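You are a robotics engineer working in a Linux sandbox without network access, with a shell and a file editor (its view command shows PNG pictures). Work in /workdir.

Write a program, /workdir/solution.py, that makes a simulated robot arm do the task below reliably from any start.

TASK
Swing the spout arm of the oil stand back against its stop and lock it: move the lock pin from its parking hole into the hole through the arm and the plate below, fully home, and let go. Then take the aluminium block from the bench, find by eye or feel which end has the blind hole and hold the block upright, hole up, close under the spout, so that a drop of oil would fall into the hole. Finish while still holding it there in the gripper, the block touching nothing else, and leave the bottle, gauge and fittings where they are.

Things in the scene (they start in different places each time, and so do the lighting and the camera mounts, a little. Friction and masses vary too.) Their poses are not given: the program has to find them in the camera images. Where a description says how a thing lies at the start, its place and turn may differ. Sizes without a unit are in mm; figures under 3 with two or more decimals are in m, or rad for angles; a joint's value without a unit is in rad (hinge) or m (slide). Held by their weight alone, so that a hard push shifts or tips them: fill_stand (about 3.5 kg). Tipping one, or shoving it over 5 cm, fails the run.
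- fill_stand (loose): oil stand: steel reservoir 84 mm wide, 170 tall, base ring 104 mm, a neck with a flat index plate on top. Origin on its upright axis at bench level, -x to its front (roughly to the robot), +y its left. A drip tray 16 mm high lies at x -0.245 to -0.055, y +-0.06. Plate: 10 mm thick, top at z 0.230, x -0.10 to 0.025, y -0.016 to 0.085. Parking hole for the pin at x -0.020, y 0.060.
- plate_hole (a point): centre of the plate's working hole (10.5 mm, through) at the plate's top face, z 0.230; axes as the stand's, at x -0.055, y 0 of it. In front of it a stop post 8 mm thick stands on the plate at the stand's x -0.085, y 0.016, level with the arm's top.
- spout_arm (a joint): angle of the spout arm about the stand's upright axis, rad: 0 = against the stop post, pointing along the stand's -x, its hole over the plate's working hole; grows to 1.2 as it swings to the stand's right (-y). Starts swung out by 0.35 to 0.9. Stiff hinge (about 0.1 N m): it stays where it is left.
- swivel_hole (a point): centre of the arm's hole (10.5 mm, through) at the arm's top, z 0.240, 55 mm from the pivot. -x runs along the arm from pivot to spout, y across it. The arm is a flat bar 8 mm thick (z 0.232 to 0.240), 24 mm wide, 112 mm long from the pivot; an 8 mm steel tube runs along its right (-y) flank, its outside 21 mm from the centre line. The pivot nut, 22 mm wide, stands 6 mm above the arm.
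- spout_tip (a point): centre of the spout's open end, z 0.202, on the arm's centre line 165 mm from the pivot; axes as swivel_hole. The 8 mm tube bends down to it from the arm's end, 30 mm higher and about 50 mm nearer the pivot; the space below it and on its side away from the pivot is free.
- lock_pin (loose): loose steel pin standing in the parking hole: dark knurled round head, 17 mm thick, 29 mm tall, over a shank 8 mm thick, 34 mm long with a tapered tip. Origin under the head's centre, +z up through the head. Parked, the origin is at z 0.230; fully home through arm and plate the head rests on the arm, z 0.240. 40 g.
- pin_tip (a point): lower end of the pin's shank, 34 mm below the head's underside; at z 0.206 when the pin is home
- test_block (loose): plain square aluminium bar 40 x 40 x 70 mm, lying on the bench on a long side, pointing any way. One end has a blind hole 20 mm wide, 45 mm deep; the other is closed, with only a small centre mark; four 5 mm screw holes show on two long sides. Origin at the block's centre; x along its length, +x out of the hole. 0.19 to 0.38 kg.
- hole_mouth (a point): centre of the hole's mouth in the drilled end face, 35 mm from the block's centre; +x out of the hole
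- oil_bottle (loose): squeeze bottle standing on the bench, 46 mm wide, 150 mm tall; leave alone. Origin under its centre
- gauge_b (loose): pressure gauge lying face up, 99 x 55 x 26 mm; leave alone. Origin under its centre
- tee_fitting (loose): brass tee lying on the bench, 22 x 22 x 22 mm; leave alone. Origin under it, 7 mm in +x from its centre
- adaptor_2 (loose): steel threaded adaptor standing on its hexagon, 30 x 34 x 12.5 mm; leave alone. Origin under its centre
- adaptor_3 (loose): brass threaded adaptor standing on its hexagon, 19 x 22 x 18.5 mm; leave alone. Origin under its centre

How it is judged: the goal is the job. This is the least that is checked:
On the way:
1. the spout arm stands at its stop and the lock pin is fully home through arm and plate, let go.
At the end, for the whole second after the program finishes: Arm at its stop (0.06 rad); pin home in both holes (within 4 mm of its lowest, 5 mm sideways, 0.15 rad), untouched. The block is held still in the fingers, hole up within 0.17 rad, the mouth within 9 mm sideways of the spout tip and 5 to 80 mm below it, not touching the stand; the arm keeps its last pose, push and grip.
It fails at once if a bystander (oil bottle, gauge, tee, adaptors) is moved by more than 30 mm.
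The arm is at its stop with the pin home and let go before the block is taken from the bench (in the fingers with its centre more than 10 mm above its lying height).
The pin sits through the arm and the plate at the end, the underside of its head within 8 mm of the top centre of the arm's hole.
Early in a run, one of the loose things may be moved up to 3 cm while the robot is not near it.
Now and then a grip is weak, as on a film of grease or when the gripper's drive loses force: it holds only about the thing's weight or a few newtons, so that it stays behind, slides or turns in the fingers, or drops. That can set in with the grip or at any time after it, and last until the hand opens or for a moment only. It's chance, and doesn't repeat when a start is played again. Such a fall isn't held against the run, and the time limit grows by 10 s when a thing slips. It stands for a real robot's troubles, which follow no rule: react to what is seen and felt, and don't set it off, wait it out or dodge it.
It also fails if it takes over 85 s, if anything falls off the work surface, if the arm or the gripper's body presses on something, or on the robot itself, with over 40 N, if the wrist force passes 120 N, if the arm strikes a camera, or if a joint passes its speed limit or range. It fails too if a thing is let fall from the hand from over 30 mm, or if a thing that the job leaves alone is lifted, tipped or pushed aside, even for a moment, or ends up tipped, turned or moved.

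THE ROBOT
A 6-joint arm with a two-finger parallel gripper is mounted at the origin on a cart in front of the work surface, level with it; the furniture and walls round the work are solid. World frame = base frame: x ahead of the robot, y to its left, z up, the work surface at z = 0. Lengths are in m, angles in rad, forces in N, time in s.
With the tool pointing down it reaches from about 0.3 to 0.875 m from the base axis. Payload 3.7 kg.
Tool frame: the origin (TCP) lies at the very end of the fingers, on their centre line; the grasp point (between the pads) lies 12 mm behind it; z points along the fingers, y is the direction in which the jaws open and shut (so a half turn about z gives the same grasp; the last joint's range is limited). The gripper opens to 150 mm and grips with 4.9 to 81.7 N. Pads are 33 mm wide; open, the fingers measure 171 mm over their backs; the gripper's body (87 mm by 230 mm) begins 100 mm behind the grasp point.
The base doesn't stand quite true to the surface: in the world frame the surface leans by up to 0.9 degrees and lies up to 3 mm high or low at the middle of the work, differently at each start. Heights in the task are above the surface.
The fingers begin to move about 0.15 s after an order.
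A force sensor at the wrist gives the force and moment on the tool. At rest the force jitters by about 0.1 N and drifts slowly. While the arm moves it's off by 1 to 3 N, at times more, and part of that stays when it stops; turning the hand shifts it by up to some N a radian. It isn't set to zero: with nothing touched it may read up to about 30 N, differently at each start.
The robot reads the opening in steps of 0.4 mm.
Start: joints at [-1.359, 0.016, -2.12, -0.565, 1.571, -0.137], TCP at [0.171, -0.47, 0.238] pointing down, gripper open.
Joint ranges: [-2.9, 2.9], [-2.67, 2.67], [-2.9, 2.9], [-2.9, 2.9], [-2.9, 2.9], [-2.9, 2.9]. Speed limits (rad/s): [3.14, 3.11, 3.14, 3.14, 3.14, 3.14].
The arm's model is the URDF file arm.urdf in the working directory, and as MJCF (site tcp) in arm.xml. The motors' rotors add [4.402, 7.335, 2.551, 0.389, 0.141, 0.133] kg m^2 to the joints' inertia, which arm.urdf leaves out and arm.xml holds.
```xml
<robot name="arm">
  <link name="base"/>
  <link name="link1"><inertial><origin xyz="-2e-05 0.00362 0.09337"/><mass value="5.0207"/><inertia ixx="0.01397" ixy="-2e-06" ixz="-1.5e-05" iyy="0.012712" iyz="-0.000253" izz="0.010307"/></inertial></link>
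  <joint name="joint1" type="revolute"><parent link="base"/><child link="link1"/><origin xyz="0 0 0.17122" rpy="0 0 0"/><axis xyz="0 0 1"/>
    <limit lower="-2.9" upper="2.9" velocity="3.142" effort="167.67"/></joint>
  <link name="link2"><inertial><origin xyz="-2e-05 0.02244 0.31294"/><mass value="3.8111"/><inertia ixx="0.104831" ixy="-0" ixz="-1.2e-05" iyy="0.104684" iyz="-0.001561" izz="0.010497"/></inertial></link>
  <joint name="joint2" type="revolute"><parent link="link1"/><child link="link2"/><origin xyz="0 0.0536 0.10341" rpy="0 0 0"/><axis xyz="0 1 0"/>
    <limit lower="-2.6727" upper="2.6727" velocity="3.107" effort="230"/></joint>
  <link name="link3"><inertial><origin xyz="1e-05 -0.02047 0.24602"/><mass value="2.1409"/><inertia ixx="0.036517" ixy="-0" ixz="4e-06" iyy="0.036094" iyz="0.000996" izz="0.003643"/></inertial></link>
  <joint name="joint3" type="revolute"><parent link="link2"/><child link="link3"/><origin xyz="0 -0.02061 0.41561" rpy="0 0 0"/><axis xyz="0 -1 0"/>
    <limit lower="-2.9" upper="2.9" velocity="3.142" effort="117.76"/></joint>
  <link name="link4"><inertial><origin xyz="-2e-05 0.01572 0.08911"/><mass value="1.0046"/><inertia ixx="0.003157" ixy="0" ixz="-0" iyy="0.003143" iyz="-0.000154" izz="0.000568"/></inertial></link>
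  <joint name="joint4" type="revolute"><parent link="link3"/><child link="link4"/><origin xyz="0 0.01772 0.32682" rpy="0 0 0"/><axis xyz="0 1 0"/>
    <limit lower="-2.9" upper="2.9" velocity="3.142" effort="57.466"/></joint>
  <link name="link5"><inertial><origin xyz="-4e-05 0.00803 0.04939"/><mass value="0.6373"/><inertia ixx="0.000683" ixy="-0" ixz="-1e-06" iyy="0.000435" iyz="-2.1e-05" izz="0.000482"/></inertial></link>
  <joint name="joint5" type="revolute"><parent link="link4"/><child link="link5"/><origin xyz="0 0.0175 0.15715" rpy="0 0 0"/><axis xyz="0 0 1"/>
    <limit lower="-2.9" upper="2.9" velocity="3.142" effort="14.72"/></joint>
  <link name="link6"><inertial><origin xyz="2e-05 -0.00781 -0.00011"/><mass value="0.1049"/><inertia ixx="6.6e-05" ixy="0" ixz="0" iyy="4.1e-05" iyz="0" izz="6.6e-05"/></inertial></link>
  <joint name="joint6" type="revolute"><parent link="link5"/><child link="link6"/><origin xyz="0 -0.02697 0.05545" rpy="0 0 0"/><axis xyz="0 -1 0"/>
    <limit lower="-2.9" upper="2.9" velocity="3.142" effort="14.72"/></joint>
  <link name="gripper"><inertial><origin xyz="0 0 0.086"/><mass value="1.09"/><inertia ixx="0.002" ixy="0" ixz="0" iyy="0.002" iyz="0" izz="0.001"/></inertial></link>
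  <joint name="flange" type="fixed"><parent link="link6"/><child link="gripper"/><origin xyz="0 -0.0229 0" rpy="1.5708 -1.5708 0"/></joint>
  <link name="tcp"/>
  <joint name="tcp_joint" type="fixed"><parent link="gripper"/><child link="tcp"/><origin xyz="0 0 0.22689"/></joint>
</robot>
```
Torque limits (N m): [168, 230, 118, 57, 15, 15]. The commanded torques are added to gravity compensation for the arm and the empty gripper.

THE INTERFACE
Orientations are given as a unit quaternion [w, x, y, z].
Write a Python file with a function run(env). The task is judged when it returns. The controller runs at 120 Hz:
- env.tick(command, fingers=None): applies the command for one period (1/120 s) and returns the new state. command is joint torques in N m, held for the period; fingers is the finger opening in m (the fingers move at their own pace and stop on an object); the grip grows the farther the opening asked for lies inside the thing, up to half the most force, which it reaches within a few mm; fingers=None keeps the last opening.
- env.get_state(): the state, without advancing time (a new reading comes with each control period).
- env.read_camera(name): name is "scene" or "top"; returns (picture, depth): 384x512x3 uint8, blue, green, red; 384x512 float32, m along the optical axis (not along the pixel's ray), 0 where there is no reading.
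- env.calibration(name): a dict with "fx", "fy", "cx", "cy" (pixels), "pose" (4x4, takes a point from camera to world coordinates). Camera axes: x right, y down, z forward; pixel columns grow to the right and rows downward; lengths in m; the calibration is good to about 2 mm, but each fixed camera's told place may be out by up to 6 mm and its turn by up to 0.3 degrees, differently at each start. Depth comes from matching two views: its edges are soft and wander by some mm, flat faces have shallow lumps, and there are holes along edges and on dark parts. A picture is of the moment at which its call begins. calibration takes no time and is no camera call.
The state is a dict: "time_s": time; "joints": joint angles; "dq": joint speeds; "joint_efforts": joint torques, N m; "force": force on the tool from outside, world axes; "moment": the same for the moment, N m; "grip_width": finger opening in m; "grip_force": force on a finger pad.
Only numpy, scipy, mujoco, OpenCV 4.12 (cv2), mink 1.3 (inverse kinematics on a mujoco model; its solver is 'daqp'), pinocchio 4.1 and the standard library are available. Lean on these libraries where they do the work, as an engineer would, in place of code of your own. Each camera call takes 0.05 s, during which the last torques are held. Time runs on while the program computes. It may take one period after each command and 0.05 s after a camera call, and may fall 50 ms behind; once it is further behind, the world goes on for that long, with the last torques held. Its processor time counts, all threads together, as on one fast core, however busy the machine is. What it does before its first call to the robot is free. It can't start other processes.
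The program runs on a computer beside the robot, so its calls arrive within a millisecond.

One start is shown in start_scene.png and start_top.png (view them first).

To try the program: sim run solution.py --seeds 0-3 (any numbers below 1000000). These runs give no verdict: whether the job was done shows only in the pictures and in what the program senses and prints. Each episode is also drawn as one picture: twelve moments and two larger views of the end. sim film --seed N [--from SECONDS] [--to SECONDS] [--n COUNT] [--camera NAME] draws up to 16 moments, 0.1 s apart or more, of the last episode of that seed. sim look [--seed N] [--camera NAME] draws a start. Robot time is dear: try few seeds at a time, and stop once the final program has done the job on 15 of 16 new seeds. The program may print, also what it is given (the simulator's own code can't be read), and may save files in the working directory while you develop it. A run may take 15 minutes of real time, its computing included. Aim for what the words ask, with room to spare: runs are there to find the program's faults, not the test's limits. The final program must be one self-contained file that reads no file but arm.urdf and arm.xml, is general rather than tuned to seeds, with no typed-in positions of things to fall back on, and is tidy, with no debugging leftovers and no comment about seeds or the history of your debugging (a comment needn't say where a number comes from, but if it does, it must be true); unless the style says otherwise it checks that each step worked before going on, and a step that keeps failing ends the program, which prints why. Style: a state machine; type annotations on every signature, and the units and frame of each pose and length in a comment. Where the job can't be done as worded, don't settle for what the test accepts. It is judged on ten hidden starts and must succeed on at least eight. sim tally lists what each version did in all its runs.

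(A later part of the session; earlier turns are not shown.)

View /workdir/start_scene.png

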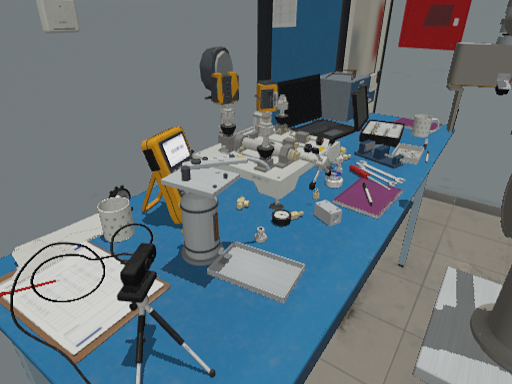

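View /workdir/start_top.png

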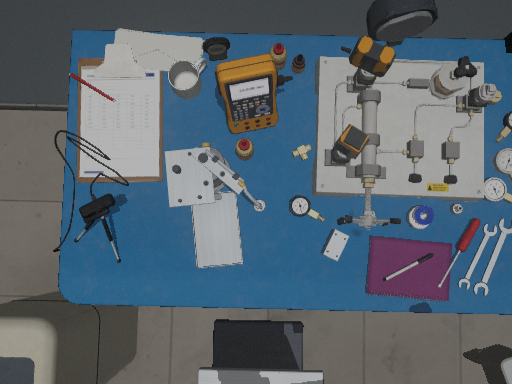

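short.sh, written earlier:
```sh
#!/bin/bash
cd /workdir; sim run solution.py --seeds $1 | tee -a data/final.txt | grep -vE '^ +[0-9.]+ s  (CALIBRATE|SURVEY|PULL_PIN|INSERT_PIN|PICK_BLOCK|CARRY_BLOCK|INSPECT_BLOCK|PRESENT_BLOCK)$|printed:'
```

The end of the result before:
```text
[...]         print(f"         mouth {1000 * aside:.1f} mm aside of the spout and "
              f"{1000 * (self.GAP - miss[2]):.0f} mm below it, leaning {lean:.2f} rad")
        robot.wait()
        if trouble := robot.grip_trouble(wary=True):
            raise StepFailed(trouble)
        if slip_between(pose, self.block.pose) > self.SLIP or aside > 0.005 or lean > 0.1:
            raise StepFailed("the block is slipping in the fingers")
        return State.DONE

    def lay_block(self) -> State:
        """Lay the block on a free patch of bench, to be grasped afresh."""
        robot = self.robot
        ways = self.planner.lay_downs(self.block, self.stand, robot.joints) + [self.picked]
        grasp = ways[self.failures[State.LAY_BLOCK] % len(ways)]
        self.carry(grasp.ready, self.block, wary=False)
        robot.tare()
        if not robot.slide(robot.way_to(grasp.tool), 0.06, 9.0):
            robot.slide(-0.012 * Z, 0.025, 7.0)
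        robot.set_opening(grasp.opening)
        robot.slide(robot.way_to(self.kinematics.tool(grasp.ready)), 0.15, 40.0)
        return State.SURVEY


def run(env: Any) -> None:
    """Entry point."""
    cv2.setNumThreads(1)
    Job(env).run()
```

```bash
cd /workdir && sed -i '/^from scipy.spatial.transform import Rotation$/d' parts/1_base.py && sed -i -E 's/\bseeds\b/guesses/g; s/\bseed\b/guess/g' parts/[1-4]*.py && python - <<'E'
import glob
for f in glob.glob('parts/[1-4]*.py'):
    s=open(f).read()
    s=s.replace("""bend, roll])
                     for roll in np.linspace(-2.7""","""bend, roll])
                       for roll in np.linspace(-2.7""")
    open(f,'w').write(s)
E
cat parts/[1-4]*.py > solution.py; awk 'length>100' solution.py; python -m pyflakes solution.py; grep -n -E '\bguess(es)?\b' solution.py | sed -n 1,40p; mv data/final.txt data/final_old.txt; md5sum solution.py; dev/short.sh 104-107
```

```text
        across the y axis of a box (world pose; half sizes in m). `flipped`: see Kinematics.guess."""
357:def fit_block(points: Array, guess: Pose, free: list[int]) -> tuple[Pose, float]:
358:    """Fit the block's surface to points (m), in the frame in which `guess` is given. `free`
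364:        return guess @ shift(change[:3]) @ turn(change[3:] / BLOCK_HALF[0])
397:        guesses = [shift((*centre, height - BLOCK_HALF[2])) @ heading @ turn(angle * Z)
400:            guesses = [shift((*centre, height - BLOCK_HALF[0])) @ heading @ turn(-np.pi / 2 * Y)]
401:        for guess in guesses:
402:            pose, share = fit_block(near, guess, [0, 1, 2, 3 if height > 0.06 else 5])
452:    def refit(guess: Pose, free: list[int]) -> tuple[Pose, float]:
454:        off_axis = np.linalg.norm(into(guess, points)[:, 1:], axis=1)
455:        return fit_block(points[off_axis > 1.3 * BORE_RADIUS], guess, free)
573:    def solve(self, tasks: list[mink.Task], guess: Array) -> Array | None:
574:        """Joint angles near `guess` that meet the tasks, if there are any."""
575:        self.configuration.update(guess)
584:    def guess(self, tool: Pose, flipped: bool = False) -> Array:
594:    def reach(self, tool: Pose, guess: Array | None = None) -> Array | None:
596:        if guess is None:
597:            guess = self.guess(tool)
599:        return self.solve([self.tool_task], guess)
601:    def upright(self, point: Array, axis: Array, place: Pose, guess: Array) -> Array | None:
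607:            mink.SO3.from_matrix(self.tool(guess)[:3, :3]), place[:3, 3]))
610:        return self.solve([position, direction], guess)
980:        with the load (tool frame). `flipped` is as for Kinematics.guess."""
981:        there = self.kinematics.reach(tool, self.kinematics.guess(tool, flipped))
996:        across the y axis of a box (world pose; half sizes in m). `flipped`: see Kinematics.guess."""
1030:            guesses = [np.array([0.8 if bend < 2 else -0.4, 0.5, -2.3, pitch - 2.8, bend, roll])
1032:            rises = [self.kinematics.tool(guess)[2, :3] @ axis for guess in guesses]
1033:            joints = self.kinematics.upright(point, axis, place, guesses[int(np.argmax(rises))])
aa779cc6d00e37272654b5d790b3e23b  solution.py
seed 104: ran (36.34 s, 1.12 s of it while the program computed)
  peaks (forces smoothed over 0.04 s; joint_speed as a share of its limit): {'wrist_N': 4.4, 'joint_speed': 0.65}
      3.3 s  SWING_ARM
             mouth 0.1 mm aside of the spout and 22 mm below it, leaning 0.02 rad
     35.0 s  Done: arm locked, block held under the spout.
seed 105: ran (37.3 s, 1.11 s of it while the program computed)
  peaks (forces smoothed over 0.04 s; joint_speed as a share of its limit): {'wrist_N': 4.84, 'joint_speed': 0.65}
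      3.3 s  SWING_ARM
             mouth 0.6 mm aside of the spout and 21 mm below it, leaning 0.01 rad
     36.0 s  Done: arm locked, block held under the spout.
seed 106: ran (35.54 s, 1.02 s of it while the program computed)
  peaks (forces smoothed over 0.04 s; joint_speed as a share of its limit): {'wrist_N': 4.29, 'joint_speed': 0.65}
      3.3 s  SWING_ARM
             mouth 0.4 mm aside of the spout and 22 mm below it, leaning 0.02 rad
     34.2 s  Done: arm locked, block held under the spout.
seed 107: ran (35.12 s, 1.12 s of it while the program computed)
  peaks (forces smoothed over 0.04 s; joint_speed as a share of its limit): {'wrist_N': 4.44, 'joint_speed': 0.65}
      3.3 s  SWING_ARM
             mouth 0.3 mm aside of the spout and 21 mm below it, leaning 0.05 rad
     33.8 s  Done: arm locked, block held under the spout.
seed 104 drawn, picture: /workdir/pics/film_46_104.png
seed 105 drawn, picture: /workdir/pics/film_46_105.png
seed 106 drawn, picture: /workdir/pics/film_46_106.png
seed 107 drawn, picture: /workdir/pics/film_46_107.png
4 run
```

View /workdir/pics/film_46_104.png

View /workdir/pics/film_46_107.png

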